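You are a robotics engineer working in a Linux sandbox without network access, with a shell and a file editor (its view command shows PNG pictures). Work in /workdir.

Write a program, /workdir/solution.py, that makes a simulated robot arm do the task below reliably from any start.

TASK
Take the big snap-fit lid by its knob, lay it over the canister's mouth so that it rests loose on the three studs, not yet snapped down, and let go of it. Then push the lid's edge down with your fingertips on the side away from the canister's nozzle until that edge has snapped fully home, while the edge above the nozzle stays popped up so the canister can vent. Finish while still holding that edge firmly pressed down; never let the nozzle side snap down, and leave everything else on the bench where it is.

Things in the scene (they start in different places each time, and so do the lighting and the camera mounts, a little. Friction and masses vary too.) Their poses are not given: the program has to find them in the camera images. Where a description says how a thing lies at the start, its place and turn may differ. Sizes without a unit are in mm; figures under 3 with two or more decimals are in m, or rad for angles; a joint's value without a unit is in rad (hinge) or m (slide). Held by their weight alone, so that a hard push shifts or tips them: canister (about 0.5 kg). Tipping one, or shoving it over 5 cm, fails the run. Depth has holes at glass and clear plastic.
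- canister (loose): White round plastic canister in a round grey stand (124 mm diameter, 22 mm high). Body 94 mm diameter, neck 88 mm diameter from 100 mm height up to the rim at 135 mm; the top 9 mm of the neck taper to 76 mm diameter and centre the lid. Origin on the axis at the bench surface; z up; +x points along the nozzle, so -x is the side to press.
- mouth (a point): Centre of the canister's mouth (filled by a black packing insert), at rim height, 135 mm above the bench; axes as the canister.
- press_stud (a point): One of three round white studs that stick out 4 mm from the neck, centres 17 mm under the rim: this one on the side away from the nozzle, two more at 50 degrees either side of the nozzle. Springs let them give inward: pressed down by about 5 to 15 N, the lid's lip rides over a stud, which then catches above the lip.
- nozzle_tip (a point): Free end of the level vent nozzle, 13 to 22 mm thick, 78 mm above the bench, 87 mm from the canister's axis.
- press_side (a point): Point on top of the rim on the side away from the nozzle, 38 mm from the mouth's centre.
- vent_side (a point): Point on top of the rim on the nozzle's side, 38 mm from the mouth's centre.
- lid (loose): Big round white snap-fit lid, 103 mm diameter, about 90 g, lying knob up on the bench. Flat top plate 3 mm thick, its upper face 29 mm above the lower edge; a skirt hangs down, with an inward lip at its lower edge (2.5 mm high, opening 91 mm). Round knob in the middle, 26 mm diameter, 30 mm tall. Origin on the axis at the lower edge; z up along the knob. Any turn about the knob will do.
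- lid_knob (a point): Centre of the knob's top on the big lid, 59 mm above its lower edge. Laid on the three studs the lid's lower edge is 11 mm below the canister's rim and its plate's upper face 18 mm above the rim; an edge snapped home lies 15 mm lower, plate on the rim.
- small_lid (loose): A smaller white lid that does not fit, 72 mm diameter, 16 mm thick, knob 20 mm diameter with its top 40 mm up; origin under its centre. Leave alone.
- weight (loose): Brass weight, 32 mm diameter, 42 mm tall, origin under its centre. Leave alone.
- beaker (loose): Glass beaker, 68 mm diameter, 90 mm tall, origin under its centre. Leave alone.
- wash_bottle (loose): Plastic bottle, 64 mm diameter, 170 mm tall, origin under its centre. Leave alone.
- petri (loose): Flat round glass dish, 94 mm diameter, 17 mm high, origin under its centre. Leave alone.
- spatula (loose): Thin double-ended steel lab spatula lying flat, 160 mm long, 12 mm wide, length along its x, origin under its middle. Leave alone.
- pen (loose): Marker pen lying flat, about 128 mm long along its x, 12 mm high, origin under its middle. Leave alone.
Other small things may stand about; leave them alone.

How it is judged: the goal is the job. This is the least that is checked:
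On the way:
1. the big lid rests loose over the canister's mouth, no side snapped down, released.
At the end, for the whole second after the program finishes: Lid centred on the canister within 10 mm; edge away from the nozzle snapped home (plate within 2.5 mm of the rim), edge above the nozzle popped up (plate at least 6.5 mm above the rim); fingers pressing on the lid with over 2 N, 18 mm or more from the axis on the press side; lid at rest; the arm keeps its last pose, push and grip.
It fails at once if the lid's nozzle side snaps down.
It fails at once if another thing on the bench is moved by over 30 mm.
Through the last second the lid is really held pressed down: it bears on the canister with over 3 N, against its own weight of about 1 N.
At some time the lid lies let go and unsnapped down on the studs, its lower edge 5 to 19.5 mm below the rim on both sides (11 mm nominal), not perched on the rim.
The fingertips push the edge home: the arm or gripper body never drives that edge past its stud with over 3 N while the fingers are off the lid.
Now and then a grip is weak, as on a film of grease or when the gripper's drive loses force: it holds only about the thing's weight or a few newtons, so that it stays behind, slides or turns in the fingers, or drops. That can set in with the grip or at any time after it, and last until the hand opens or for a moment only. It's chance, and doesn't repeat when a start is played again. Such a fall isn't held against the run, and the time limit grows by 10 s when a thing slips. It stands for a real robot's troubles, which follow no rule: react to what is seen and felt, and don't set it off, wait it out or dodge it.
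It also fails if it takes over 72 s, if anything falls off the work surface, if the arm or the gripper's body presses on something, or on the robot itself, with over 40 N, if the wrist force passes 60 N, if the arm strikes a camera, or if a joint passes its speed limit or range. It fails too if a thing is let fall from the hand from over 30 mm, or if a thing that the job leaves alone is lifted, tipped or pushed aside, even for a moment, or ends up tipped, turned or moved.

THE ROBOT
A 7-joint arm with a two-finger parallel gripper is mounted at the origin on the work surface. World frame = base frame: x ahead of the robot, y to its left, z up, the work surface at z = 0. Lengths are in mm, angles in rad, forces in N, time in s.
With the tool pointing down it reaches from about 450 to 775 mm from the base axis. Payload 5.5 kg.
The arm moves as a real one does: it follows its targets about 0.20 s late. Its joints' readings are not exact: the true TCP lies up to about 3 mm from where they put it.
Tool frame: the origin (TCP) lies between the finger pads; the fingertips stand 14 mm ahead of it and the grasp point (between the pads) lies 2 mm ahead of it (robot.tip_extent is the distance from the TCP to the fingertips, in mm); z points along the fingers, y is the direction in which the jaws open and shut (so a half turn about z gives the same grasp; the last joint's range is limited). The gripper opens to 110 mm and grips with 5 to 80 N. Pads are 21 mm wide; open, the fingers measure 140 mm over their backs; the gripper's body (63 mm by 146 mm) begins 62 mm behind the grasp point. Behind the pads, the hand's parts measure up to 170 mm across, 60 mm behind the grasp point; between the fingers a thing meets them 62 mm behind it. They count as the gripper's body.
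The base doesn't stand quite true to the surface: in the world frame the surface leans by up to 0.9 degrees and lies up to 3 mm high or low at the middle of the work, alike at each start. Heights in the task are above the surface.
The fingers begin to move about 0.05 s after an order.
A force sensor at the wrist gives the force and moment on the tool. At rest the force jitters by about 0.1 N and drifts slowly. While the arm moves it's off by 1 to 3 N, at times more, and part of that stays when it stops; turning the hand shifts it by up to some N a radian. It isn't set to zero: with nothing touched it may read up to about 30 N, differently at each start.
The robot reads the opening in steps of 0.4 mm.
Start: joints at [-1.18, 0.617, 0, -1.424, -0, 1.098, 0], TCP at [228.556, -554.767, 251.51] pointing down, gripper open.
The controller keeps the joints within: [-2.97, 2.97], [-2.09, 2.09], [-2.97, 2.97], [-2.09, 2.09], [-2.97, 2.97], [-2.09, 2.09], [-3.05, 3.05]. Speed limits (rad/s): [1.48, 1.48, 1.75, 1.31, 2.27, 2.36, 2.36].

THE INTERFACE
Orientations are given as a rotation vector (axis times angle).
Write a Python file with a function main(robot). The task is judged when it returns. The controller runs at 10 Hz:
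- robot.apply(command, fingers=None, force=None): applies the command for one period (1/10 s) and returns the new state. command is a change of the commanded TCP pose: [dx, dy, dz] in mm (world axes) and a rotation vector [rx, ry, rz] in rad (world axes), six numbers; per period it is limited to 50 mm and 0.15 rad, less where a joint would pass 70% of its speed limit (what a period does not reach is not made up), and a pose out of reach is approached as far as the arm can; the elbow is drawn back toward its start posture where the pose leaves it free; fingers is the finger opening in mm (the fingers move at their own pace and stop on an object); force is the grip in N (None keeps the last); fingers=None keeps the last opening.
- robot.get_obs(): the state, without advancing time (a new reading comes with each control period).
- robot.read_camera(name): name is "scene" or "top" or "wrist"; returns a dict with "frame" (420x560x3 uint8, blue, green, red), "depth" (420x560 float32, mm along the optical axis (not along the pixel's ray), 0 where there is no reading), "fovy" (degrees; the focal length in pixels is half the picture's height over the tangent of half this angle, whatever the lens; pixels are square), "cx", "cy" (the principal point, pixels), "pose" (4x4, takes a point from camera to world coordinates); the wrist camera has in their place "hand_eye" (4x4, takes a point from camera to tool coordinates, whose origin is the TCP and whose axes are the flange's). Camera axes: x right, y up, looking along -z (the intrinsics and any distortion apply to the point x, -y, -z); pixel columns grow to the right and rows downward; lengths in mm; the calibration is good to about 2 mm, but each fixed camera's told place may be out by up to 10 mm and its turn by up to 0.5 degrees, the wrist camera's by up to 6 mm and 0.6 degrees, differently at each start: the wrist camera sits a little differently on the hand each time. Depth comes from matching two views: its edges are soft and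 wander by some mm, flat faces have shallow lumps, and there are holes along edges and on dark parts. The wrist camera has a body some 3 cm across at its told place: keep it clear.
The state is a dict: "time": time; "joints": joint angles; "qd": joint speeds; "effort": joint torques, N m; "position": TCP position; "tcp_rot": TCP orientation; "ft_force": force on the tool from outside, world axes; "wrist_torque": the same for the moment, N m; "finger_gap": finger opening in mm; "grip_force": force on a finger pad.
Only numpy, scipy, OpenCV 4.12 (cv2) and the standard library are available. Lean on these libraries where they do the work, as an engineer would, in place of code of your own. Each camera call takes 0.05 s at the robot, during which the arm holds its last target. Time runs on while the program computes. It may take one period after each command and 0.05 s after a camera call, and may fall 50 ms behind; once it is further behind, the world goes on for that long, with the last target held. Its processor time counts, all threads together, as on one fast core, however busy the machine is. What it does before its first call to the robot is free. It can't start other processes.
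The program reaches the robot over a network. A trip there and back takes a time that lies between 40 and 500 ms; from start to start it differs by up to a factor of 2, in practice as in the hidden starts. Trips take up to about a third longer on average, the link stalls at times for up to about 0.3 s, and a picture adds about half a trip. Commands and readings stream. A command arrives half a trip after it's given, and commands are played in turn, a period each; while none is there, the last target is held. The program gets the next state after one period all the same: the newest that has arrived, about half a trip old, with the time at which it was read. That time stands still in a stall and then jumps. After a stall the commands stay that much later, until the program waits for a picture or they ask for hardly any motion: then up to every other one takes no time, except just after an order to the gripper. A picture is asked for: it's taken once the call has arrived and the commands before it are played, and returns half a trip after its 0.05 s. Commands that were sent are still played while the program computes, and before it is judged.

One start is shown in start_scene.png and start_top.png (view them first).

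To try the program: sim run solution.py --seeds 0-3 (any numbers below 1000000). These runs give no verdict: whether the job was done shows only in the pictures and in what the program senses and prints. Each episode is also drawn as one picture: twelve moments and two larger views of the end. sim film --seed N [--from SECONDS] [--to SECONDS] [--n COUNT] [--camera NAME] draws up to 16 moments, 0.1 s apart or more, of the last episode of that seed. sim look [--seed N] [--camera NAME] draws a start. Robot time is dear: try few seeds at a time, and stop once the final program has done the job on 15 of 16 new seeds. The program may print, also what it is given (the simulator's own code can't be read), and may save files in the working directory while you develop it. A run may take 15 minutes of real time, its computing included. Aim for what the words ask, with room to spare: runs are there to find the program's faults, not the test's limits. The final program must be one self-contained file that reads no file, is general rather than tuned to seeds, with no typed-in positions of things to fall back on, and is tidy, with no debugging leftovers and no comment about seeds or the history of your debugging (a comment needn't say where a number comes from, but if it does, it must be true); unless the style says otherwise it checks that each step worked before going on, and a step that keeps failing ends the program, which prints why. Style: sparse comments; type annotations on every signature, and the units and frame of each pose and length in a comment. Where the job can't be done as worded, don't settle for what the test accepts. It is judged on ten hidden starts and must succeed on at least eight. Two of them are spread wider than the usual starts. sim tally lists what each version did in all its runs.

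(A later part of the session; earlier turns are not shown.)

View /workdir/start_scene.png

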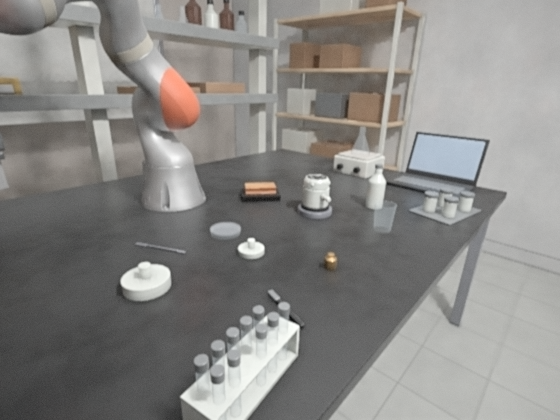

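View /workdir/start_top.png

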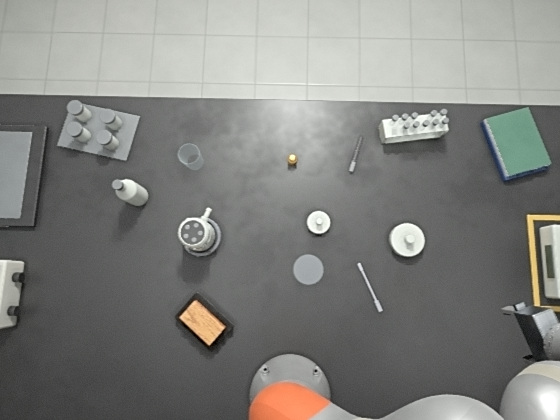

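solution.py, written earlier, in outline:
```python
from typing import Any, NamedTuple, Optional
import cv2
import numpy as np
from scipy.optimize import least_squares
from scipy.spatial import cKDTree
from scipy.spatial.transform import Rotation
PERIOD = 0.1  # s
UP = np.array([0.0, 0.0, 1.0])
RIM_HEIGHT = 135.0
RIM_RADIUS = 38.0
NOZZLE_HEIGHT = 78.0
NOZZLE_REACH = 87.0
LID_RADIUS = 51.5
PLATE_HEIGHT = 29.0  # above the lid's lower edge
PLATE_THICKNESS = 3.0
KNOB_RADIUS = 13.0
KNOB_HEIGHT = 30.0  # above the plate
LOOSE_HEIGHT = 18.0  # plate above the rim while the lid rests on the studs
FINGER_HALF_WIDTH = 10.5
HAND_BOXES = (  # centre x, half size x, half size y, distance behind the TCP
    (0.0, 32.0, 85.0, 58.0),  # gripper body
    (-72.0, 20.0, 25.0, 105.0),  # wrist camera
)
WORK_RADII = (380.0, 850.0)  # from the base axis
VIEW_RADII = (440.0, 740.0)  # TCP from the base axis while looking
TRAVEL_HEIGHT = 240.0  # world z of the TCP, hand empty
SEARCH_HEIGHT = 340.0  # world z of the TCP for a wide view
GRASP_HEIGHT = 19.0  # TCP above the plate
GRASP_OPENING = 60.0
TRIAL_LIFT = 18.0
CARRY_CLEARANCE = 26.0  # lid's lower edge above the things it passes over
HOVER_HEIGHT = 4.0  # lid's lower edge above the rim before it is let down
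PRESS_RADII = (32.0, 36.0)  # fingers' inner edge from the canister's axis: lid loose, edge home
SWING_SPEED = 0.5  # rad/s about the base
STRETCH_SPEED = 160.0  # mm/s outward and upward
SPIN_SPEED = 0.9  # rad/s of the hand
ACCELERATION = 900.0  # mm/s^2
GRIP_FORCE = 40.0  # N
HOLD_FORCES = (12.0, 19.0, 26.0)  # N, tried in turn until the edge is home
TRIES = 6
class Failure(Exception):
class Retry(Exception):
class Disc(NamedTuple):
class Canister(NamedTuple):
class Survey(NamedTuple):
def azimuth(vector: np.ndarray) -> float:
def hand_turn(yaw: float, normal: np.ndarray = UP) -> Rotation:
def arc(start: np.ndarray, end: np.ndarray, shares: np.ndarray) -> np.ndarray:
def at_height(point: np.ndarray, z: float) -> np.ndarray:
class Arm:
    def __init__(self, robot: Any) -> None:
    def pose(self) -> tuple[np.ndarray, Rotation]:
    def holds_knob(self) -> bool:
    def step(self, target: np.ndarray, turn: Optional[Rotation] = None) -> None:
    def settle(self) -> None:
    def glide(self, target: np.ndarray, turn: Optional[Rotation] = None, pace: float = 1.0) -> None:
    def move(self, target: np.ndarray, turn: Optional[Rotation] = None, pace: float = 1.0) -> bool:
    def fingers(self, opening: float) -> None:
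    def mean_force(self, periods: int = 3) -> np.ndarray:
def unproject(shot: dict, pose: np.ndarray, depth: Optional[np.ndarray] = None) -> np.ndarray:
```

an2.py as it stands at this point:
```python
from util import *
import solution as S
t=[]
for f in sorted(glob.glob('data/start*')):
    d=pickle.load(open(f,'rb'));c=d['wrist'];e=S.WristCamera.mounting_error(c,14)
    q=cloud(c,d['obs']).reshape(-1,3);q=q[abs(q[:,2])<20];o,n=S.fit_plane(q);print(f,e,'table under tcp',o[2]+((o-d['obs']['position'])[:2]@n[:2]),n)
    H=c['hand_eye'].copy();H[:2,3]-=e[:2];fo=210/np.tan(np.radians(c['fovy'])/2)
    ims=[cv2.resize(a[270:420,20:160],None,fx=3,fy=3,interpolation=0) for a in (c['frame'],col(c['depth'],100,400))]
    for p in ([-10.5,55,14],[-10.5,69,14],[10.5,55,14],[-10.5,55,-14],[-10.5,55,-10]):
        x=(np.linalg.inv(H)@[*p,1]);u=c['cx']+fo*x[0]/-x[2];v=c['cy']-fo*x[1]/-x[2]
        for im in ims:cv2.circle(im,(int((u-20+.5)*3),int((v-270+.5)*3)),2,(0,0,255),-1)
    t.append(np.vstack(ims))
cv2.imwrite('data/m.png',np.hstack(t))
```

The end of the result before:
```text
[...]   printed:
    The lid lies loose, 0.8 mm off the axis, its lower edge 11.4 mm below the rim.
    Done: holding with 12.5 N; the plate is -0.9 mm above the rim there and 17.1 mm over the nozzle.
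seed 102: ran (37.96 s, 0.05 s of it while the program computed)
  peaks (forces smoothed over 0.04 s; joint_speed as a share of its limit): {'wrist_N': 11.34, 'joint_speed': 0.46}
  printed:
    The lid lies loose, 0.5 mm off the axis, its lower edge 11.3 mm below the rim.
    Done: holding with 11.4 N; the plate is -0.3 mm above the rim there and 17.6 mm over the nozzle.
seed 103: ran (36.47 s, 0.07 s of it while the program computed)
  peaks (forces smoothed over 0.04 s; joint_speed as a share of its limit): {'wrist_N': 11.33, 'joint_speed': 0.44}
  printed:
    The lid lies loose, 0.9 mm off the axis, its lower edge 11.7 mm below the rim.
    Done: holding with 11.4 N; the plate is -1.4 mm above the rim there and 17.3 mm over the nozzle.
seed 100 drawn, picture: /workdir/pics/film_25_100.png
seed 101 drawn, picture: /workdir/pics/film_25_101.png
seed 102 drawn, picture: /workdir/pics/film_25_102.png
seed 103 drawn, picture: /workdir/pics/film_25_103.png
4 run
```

```bash
cd /workdir; sim run solution.py --seeds 104-109
```

View /workdir/pics/film_25_103.png

```text
seed 104: ran (36.93 s, 0.05 s of it while the program computed)
  peaks (forces smoothed over 0.04 s; joint_speed as a share of its limit): {'wrist_N': 11.18, 'joint_speed': 0.42}
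  printed:
    The lid lies loose, 0.7 mm off the axis, its lower edge 11.5 mm below the rim.
    Done: holding with 10.9 N; the plate is -1.0 mm above the rim there and 17.6 mm over the nozzle.
seed 105: ran (37.69 s, 0.09 s of it while the program computed)
  peaks (forces smoothed over 0.04 s; joint_speed as a share of its limit): {'wrist_N': 14.17, 'joint_speed': 0.4}
  printed:
    The lid lies loose, 0.6 mm off the axis, its lower edge 11.2 mm below the rim.
    Done: holding with 14.0 N; the plate is -0.6 mm above the rim there and 17.8 mm over the nozzle.
seed 106: ran (45.32 s, 0.07 s of it while the program computed)
  peaks (forces smoothed over 0.04 s; joint_speed as a share of its limit): {'wrist_N': 15.24, 'joint_speed': 0.42}
  printed:
    Looking again: the grip on the knob is weak.
    The lid lies loose, 0.5 mm off the axis, its lower edge 11.5 mm below the rim.
    Done: holding with 14.6 N; the plate is -0.8 mm above the rim there and 16.9 mm over the nozzle.
seed 107: ran (36.56 s, 0.05 s of it while the program computed)
  peaks (forces smoothed over 0.04 s; joint_speed as a share of its limit): {'wrist_N': 14.17, 'joint_speed': 0.51}
  printed:
    The lid lies loose, 0.3 mm off the axis, its lower edge 11.3 mm below the rim.
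    Done: holding with 13.9 N; the plate is -0.3 mm above the rim there and 17.8 mm over the nozzle.
seed 108: ran (38.45 s, 0.05 s of it while the program computed)
  peaks (forces smoothed over 0.04 s; joint_speed as a share of its limit): {'wrist_N': 14.36, 'joint_speed': 0.5}
  printed:
    The lid lies loose, 0.7 mm off the axis, its lower edge 11.1 mm below the rim.
    Done: holding with 13.8 N; the plate is -0.0 mm above the rim there and 18.3 mm over the nozzle.
seed 109: ran (38.26 s, 0.06 s of it while the program computed)
  peaks (forces smoothed over 0.04 s; joint_speed as a share of its limit): {'wrist_N': 12.87, 'joint_speed': 0.49}
  printed:
    The lid lies loose, 0.5 mm off the axis, its lower edge 11.1 mm below the rim.
    Done: holding with 12.2 N; the plate is 0.2 mm above the rim there and 18.4 mm over the nozzle.
seed 104 drawn, picture: /workdir/pics/film_31_104.png
seed 105 drawn, picture: /workdir/pics/film_31_105.png
seed 106 drawn, picture: /workdir/pics/film_31_106.png
seed 107 drawn, picture: /workdir/pics/film_31_107.png
seed 108 drawn, picture: /workdir/pics/film_31_108.png
seed 109 drawn, picture: /workdir/pics/film_31_109.png
6 run
```

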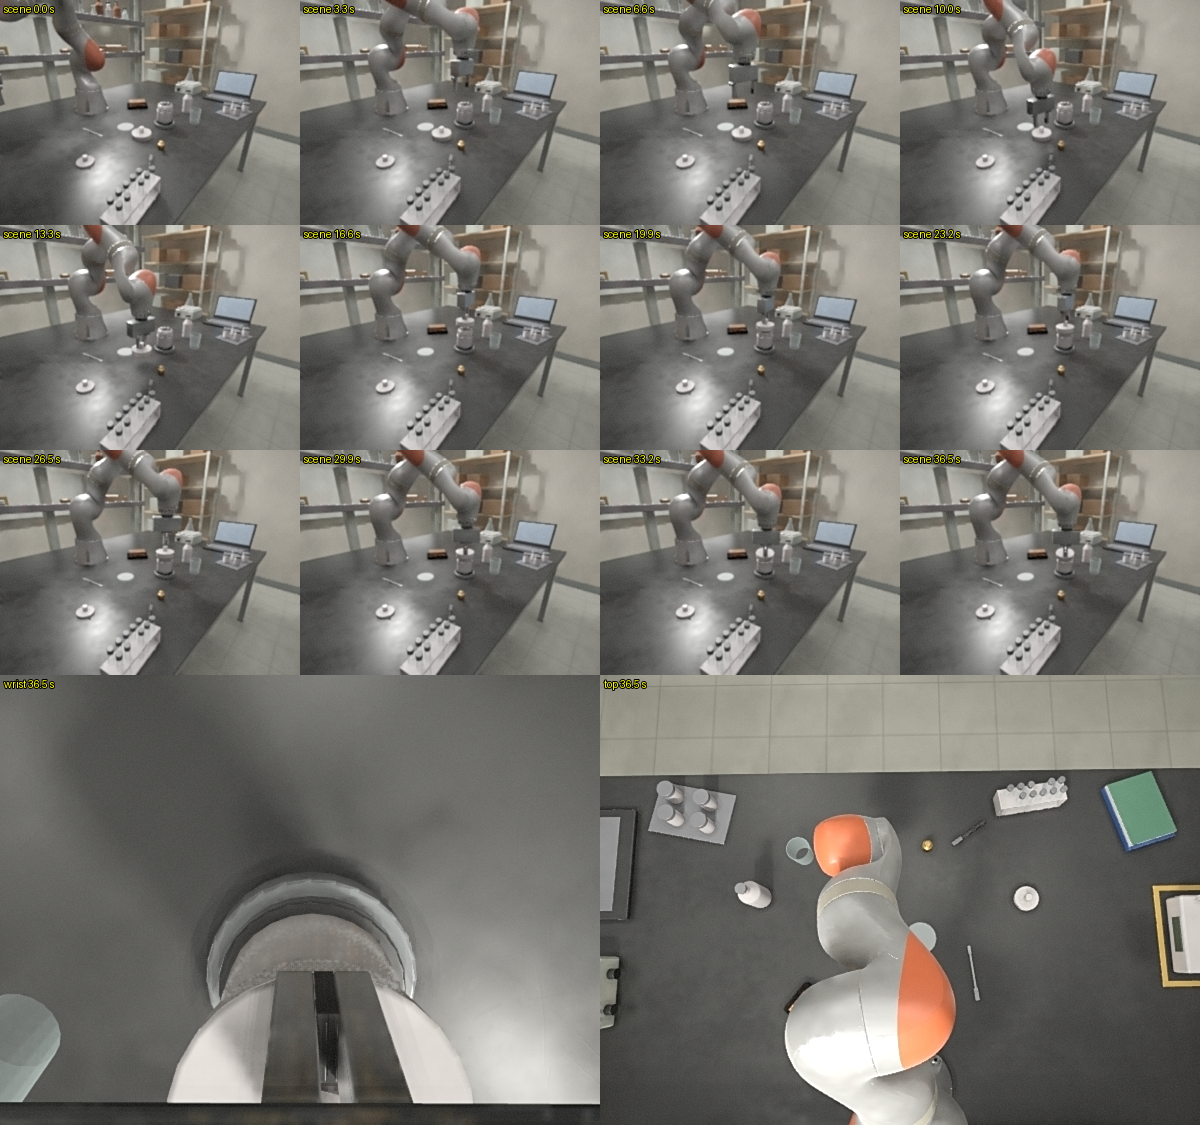

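```bash
cd /workdir; sim run solution.py --seeds 110-115; python3 -c "
import cv2,glob,numpy as np
T=[]
for s in range(100,116):
    im=cv2.imread(glob.glob(f'pics/film_*_{s}.png')[0])
    z=lambda a:cv2.resize(a[70:200,50:240],(342,234),interpolation=cv2.INTER_CUBIC)
    t=np.hstack([z(im[:225,:300]),z(im[450:675,900:]),cv2.resize(im[675:,:600],(312,234))]);cv2.putText(t,str(s),(4,20),0,.7,(0,255,255),2);T.append(t)
cv2.imwrite('data/m.png',np.vstack([np.hstack(T[i:i+2]) for i in range(0,16,2)]))"
```

View /workdir/data/m.png

```text
seed 110: ran (37.48 s, 0.06 s of it while the program computed)
  peaks (forces smoothed over 0.04 s; joint_speed as a share of its limit): {'wrist_N': 14.05, 'joint_speed': 0.44}
  printed:
    The lid lies loose, 0.2 mm off the axis, its lower edge 11.1 mm below the rim.
    Done: holding with 13.5 N; the plate is -0.0 mm above the rim there and 17.7 mm over the nozzle.
seed 111: ran (35.94 s, 0.07 s of it while the program computed)
  peaks (forces smoothed over 0.04 s; joint_speed as a share of its limit): {'wrist_N': 13.33, 'joint_speed': 0.42}
  printed:
    The lid lies loose, 0.3 mm off the axis, its lower edge 11.5 mm below the rim.
    Done: holding with 13.1 N; the plate is -0.6 mm above the rim there and 17.2 mm over the nozzle.
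seed 112: ran (38.6 s)
  peaks (forces smoothed over 0.04 s; joint_speed as a share of its limit): {'wrist_N': 11.33, 'joint_speed': 0.4}
  printed:
    The lid lies loose, 0.5 mm off the axis, its lower edge 11.4 mm below the rim.
    Done: holding with 11.2 N; the plate is -1.0 mm above the rim there and 18.1 mm over the nozzle.
seed 113: ran (36.27 s, 0.06 s of it while the program computed)
  peaks (forces smoothed over 0.04 s; joint_speed as a share of its limit): {'wrist_N': 12.71, 'joint_speed': 0.4}
  printed:
    The lid lies loose, 0.6 mm off the axis, its lower edge 11.3 mm below the rim.
    Done: holding with 12.5 N; the plate is -0.4 mm above the rim there and 17.9 mm over the nozzle.
seed 114: ran (35.35 s, 0.06 s of it while the program computed)
  peaks (forces smoothed over 0.04 s; joint_speed as a share of its limit): {'wrist_N': 16.23, 'joint_speed': 0.5}
  printed:
    The lid lies loose, 0.6 mm off the axis, its lower edge 11.3 mm below the rim.
    Done: holding with 13.3 N; the plate is -0.6 mm above the rim there and 17.9 mm over the nozzle.
seed 115: ran (40.66 s, 0.08 s of it while the program computed)
  peaks (forces smoothed over 0.04 s; joint_speed as a share of its limit): {'wrist_N': 14.45, 'joint_speed': 0.45}
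  printed:
    The lid lies loose, 0.2 mm off the axis, its lower edge 11.4 mm below the rim.
    Done: holding with 13.9 N; the plate is -0.8 mm above the rim there and 17.4 mm over the nozzle.
seed 110 drawn, picture: /workdir/pics/film_37_110.png
seed 111 drawn, picture: /workdir/pics/film_37_111.png
seed 112 drawn, picture: /workdir/pics/film_37_112.png
seed 113 drawn, picture: /workdir/pics/film_37_113.png
seed 114 drawn, picture: /workdir/pics/film_37_114.png
seed 115 drawn, picture: /workdir/pics/film_37_115.png
6 run
```

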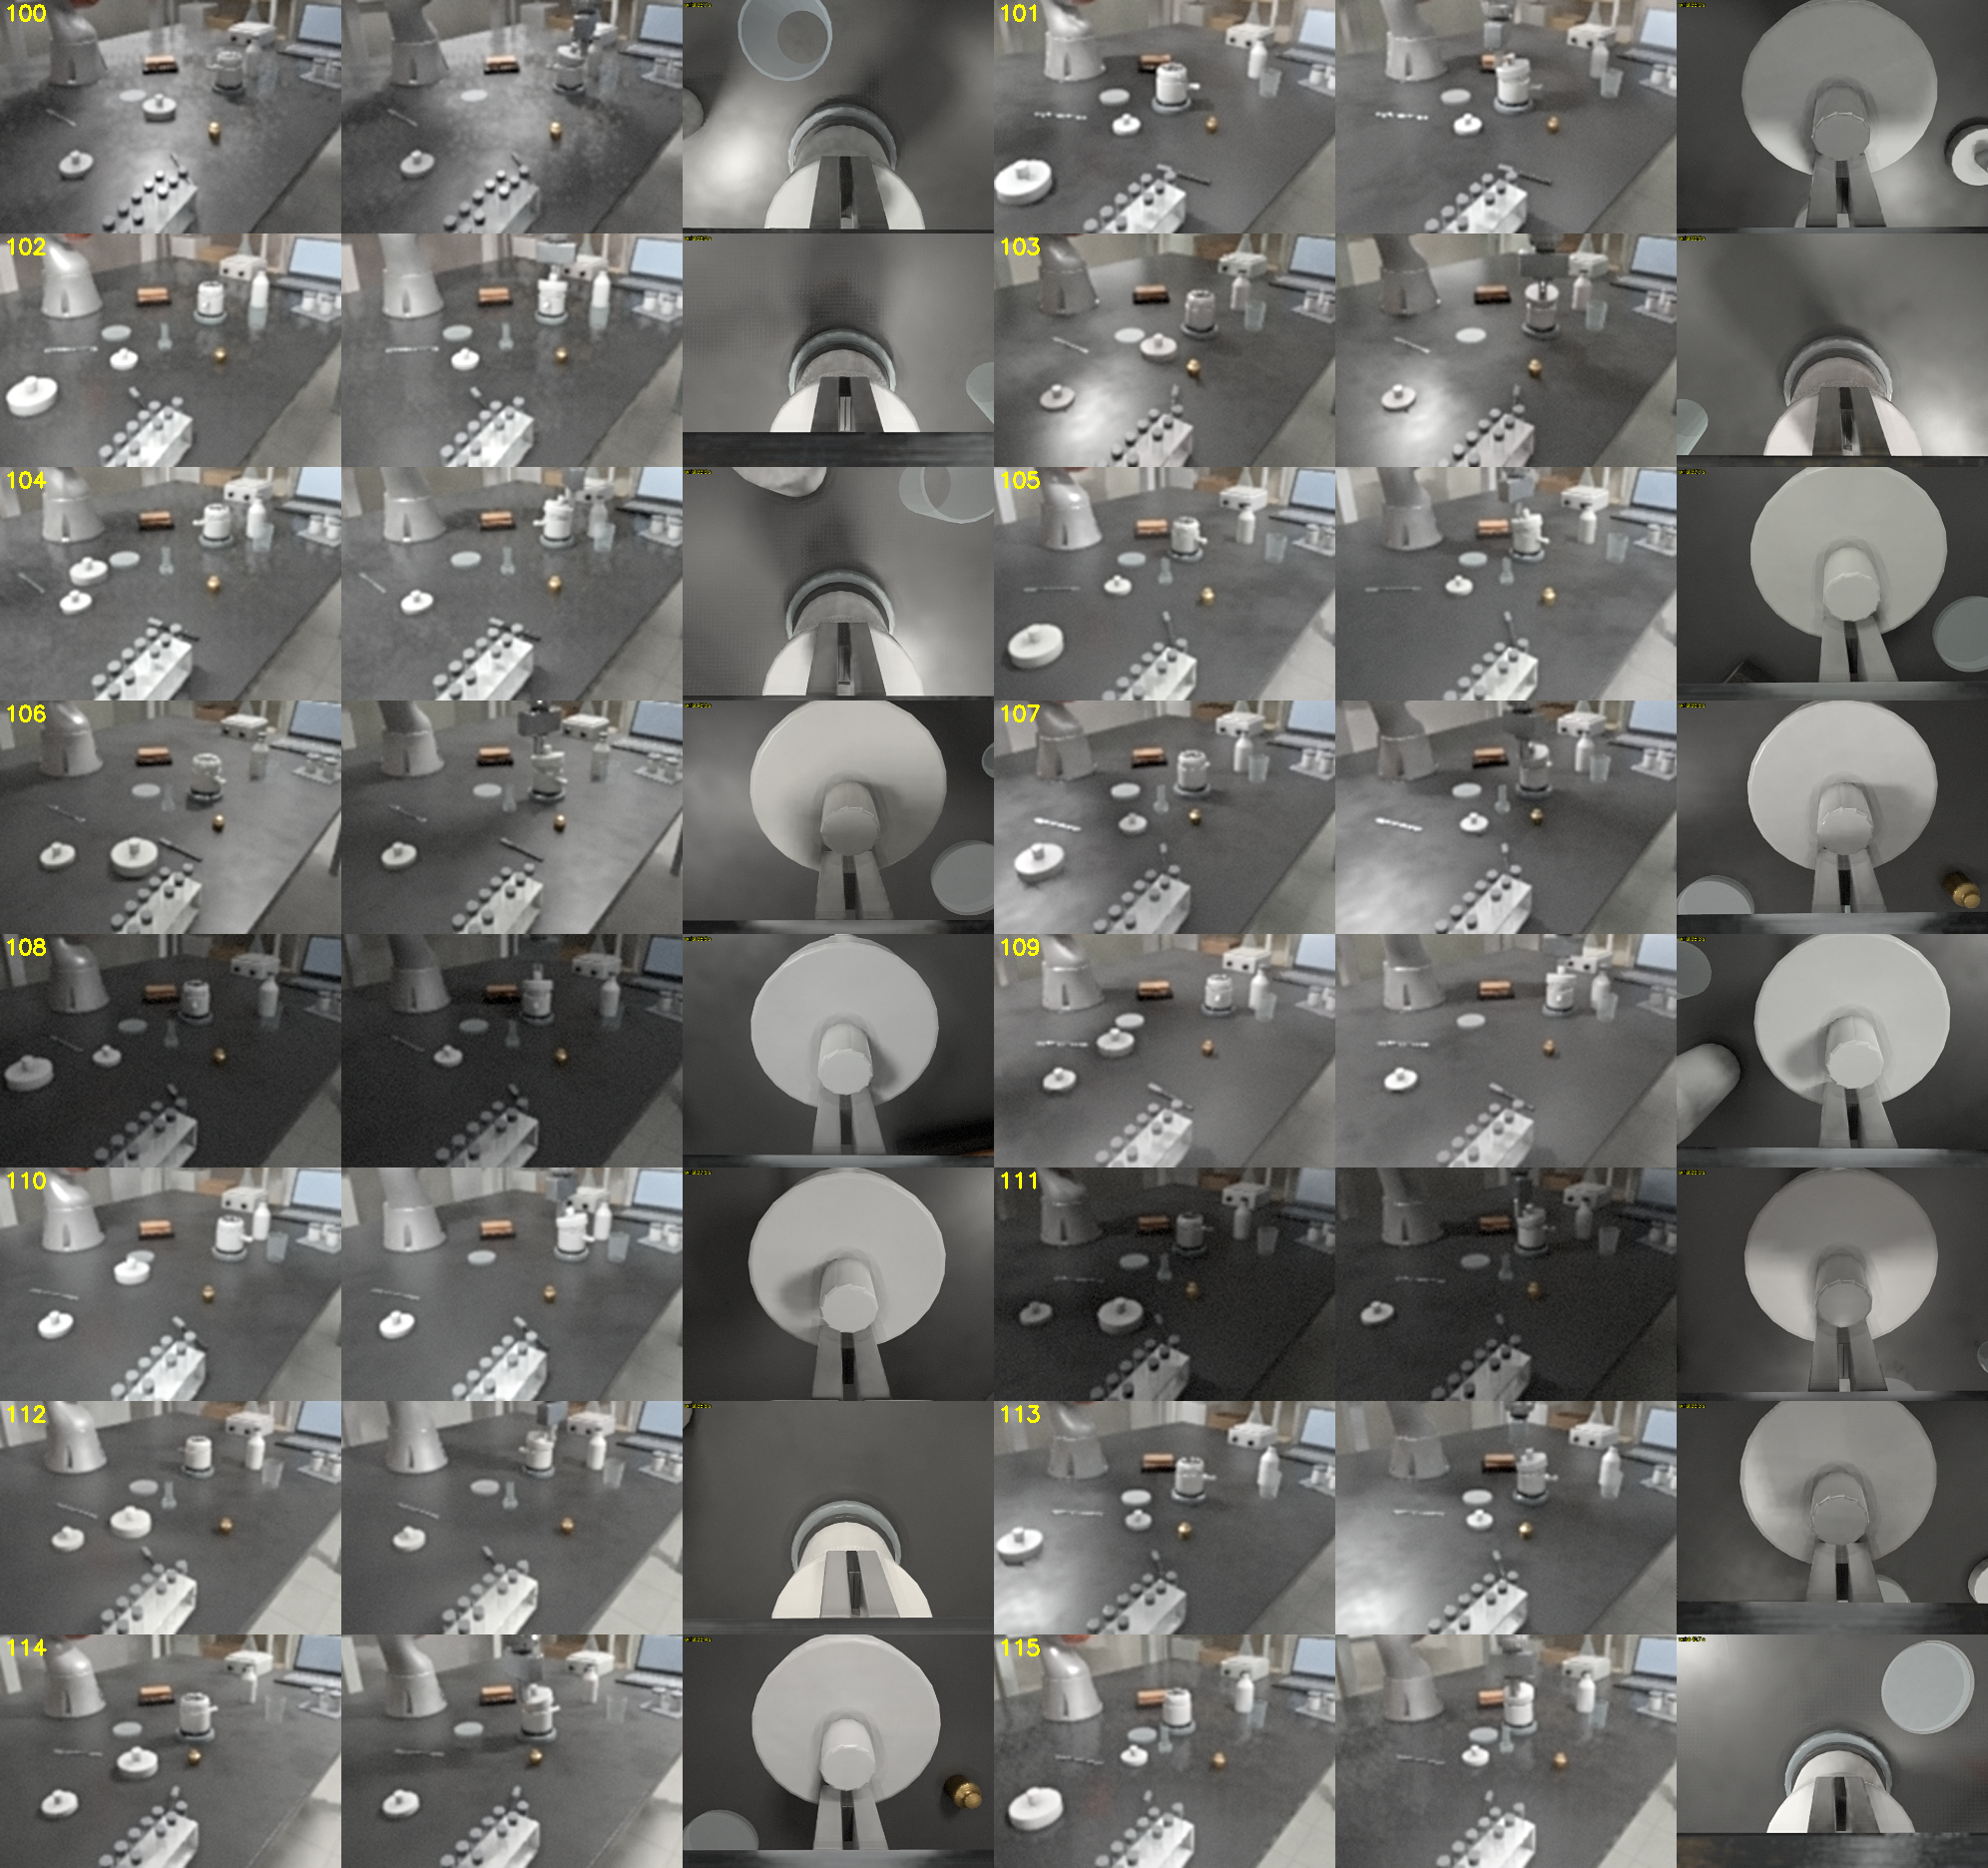

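```bash
cd /workdir; cat > off3.py <<'E'
import solution as S, pickle, glob, numpy as np
np.set_printoptions(precision=1,suppress=True,linewidth=200)
for f in sorted(glob.glob('data/run*')):
    c=pickle.load(open(f,'rb'))[0][0];d=c['depth'];bar=np.where(np.median(d[:,200:360],axis=1)<100)[0]
    tip=np.where(((d>0)&(d<180)).sum(1)>20)[0][0];e=S.WristCamera.mounting_error(c,14);out=[]
    for keep in (60,45,35):
        k=dict(c,depth=d.copy());k['depth'][tip+keep:]=0
        try:out.append(S.WristCamera.mounting_error(k,14)-e)
        except S.Failure:out.append('fail')
    print('tip row',tip,'bar from',bar[:1],'valid in bar',(d[bar[2:]]>0).mean().round(2) if len(bar)>2 else '-',*out)
E
python3 off3.py; sim tally; mkdir -p dev_tools; mv an*.py cap.py dev.py ex1.py hook.py off*.py showlog.py tail.py util.py dev_tools/; grep -n '#\|open(' solution.py | head -70
```

```text
tip row 284 bar from [408] valid in bar 0.88 [-0.  0. -0.] [-0.  0. -0.] [0.  0.1 0. ]
tip row 294 bar from [] valid in bar - [-0.  0. -0.] [-0.  -0.1 -0. ] [-0.   0.  -0.1]
tip row 285 bar from [409] valid in bar 0.88 [-0. -0. -0.] [-0. -0. -0.] [-0.1 -0.1 -0.2]
tip row 285 bar from [412] valid in bar 0.85 [-0.  0. -0.] [-0.  -0.  -0.1] [-0.1  0.  -0.2]
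tip row 288 bar from [] valid in bar - [-0. -0. -0.] [-0.  -0.1 -0.1] [-0.1 -0.1 -0.1]
tip row 293 bar from [] valid in bar - [-0.  0. -0.] [-0.  -0.  -0.1] [-0.  -0.1 -0.1]
tip row 279 bar from [400] valid in bar 0.93 [-0.  0. -0.] [-0.  -0.1 -0. ] [-0.1 -0.1 -0.2]
tip row 285 bar from [410] valid in bar 0.87 [-0.  0. -0.] [-0.  -0.1 -0.1] [ 0.  -0.1  0.1]
tip row 273 bar from [378] valid in bar 0.98 [-0.  -0.  -0.1] [-0.  -0.1 -0. ] [-0.1 -0.1 -0.1]
tip row 292 bar from [] valid in bar - [-0. -0. -0.] [-0. -0. -0.] [-0.  -0.1 -0. ]
tip row 290 bar from [] valid in bar - [-0.  0. -0.] [-0. -0. -0.] [ 0.  -0.   0.1]
tip row 266 bar from [371] valid in bar 0.97 [-0.  0. -0.] [-0.   0.  -0.1] [-0.   0.1 -0.1]
tip row 267 bar from [371] valid in bar 0.98 [-0. -0. -0.] [-0.  -0.1 -0. ] [-0.  -0.2 -0.1]
version 1, cap.py: 4 runs, on seeds 0-3; peak wrist force 0 N, highest fall 0 mm, largest shift of a thing to be left alone 0 mm
version 2, ex1.py: 2 runs, on seeds 0-1; peak wrist force 2 N, highest fall 0 mm, largest shift of a thing to be left alone 0 mm
version 3, dev.py: 2 runs, on seeds 0-1; peak wrist force 1 N, highest fall 0 mm, largest shift of a thing to be left alone 0 mm
version 4, dev.py: 2 runs, on seeds 0-1; peak wrist force 19 N, highest fall 0 mm, largest shift of a thing to be left alone 0 mm
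version 5, dev.py: 6 runs, on seeds 2-7; peak wrist force 14 N, highest fall 0 mm, largest shift of a thing to be left alone 0 mm
version 6, dev.py: 1 runs, on seeds 20; peak wrist force 14 N, highest fall 17 mm, largest shift of a thing to be left alone 0 mm
version 7, dev.py: 1 runs, on seeds 21; peak wrist force 2 N, highest fall 22 mm, largest shift of a thing to be left alone 0 mm
version 8, dev.py: 1 runs, on seeds 22; peak wrist force 14 N, highest fall 14 mm, largest shift of a thing to be left alone 2 mm
version 9, dev.py: 1 runs, on seeds 23; peak wrist force 2 N, highest fall 23 mm, largest shift of a thing to be left alone 0 mm
version 10, dev.py: 1 runs, on seeds 24; peak wrist force 15 N, highest fall 126 mm, largest shift of a thing to be left alone 0 mm
version 11, solution.py as it stands: 16 runs, on seeds 100-115; peak wrist force 16 N, highest fall 0 mm, largest shift of a thing to be left alone 0 mm
14:PERIOD = 0.1  # s
17:# Canister, mm; heights above the bench.
23:# Lid, mm; "plate" is the upper face of its top plate.
25:PLATE_HEIGHT = 29.0  # above the lid's lower edge
28:KNOB_HEIGHT = 30.0  # above the plate
29:LOOSE_HEIGHT = 18.0  # plate above the rim while the lid rests on the studs
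31:# Hand, mm, tool frame.
33:HAND_BOXES = (  # centre x, half size x, half size y, distance behind the TCP
34:    (0.0, 32.0, 85.0, 58.0),  # gripper body
35:    (-72.0, 20.0, 25.0, 105.0),  # wrist camera
38:# Choices, mm.
39:WORK_RADII = (380.0, 850.0)  # from the base axis
40:VIEW_RADII = (440.0, 740.0)  # TCP from the base axis while looking
41:TRAVEL_HEIGHT = 240.0  # world z of the TCP, hand empty
42:SEARCH_HEIGHT = 340.0  # world z of the TCP for a wide view
43:GRASP_HEIGHT = 19.0  # TCP above the plate
46:CARRY_CLEARANCE = 26.0  # lid's lower edge above the things it passes over
47:HOVER_HEIGHT = 4.0  # lid's lower edge above the rim before it is let down
48:PRESS_RADII = (32.0, 36.0)  # fingers' inner edge from the canister's axis: lid loose, edge home
50:# Limits on a move's mean speeds and its peak acceleration.
51:SWING_SPEED = 0.5  # rad/s about the base
52:STRETCH_SPEED = 160.0  # mm/s outward and upward
53:SPIN_SPEED = 0.9  # rad/s of the hand
54:ACCELERATION = 900.0  # mm/s^2
56:GRIP_FORCE = 40.0  # N
57:HOLD_FORCES = (12.0, 19.0, 26.0)  # N, tried in turn until the edge is home
70:    centre: np.ndarray  # mm
71:    normal: np.ndarray  # unit vector, upward
72:    radius: float  # mm
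76:    mouth: np.ndarray  # mm
77:    axis: np.ndarray  # unit vector, upward
78:    nozzle: np.ndarray  # unit vector along the nozzle
82:    mouth: np.ndarray  # rough centre of the canister's mouth, mm
83:    lid: np.ndarray  # rough centre of the lid's plate, mm
84:    solids: np.ndarray  # Nx3 points on things on the bench, mm, z above the bench
85:    glass: np.ndarray  # Nx3 points where the top of a glass thing may be, mm
88:# ---------------------------------------------------------------- motion
179:            self.target, self.turn = position, reached  # the controller drops what it cannot follow
203:# ---------------------------------------------------------------- perception
258:    outline = (cloud[row, column] - origin) @ basis  # mm, in the plane
276:    area = np.linalg.norm(normals, axis=2)  # mm^2 per coarse pixel
327:    cell = 4.0  # mm
365:        self.hand_eye = np.array(shot["hand_eye"])  # camera to tool frame, mm
379:            whole = cv2.dilate(despeckle(finger), np.ones((5, 5), np.uint8)) > 0  # edges lack depth
401:# ---------------------------------------------------------------- the job
429:    x, y, z = ((points - position) @ turn.as_matrix()).T  # tool frame
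439:        self.parked = self.arm.pose()  # out of the top camera's way
631:        end = tcp(PRESS_RADII[1], PLATE_THICKNESS + 2.0)  # the plate shifts outward as it tilts
```

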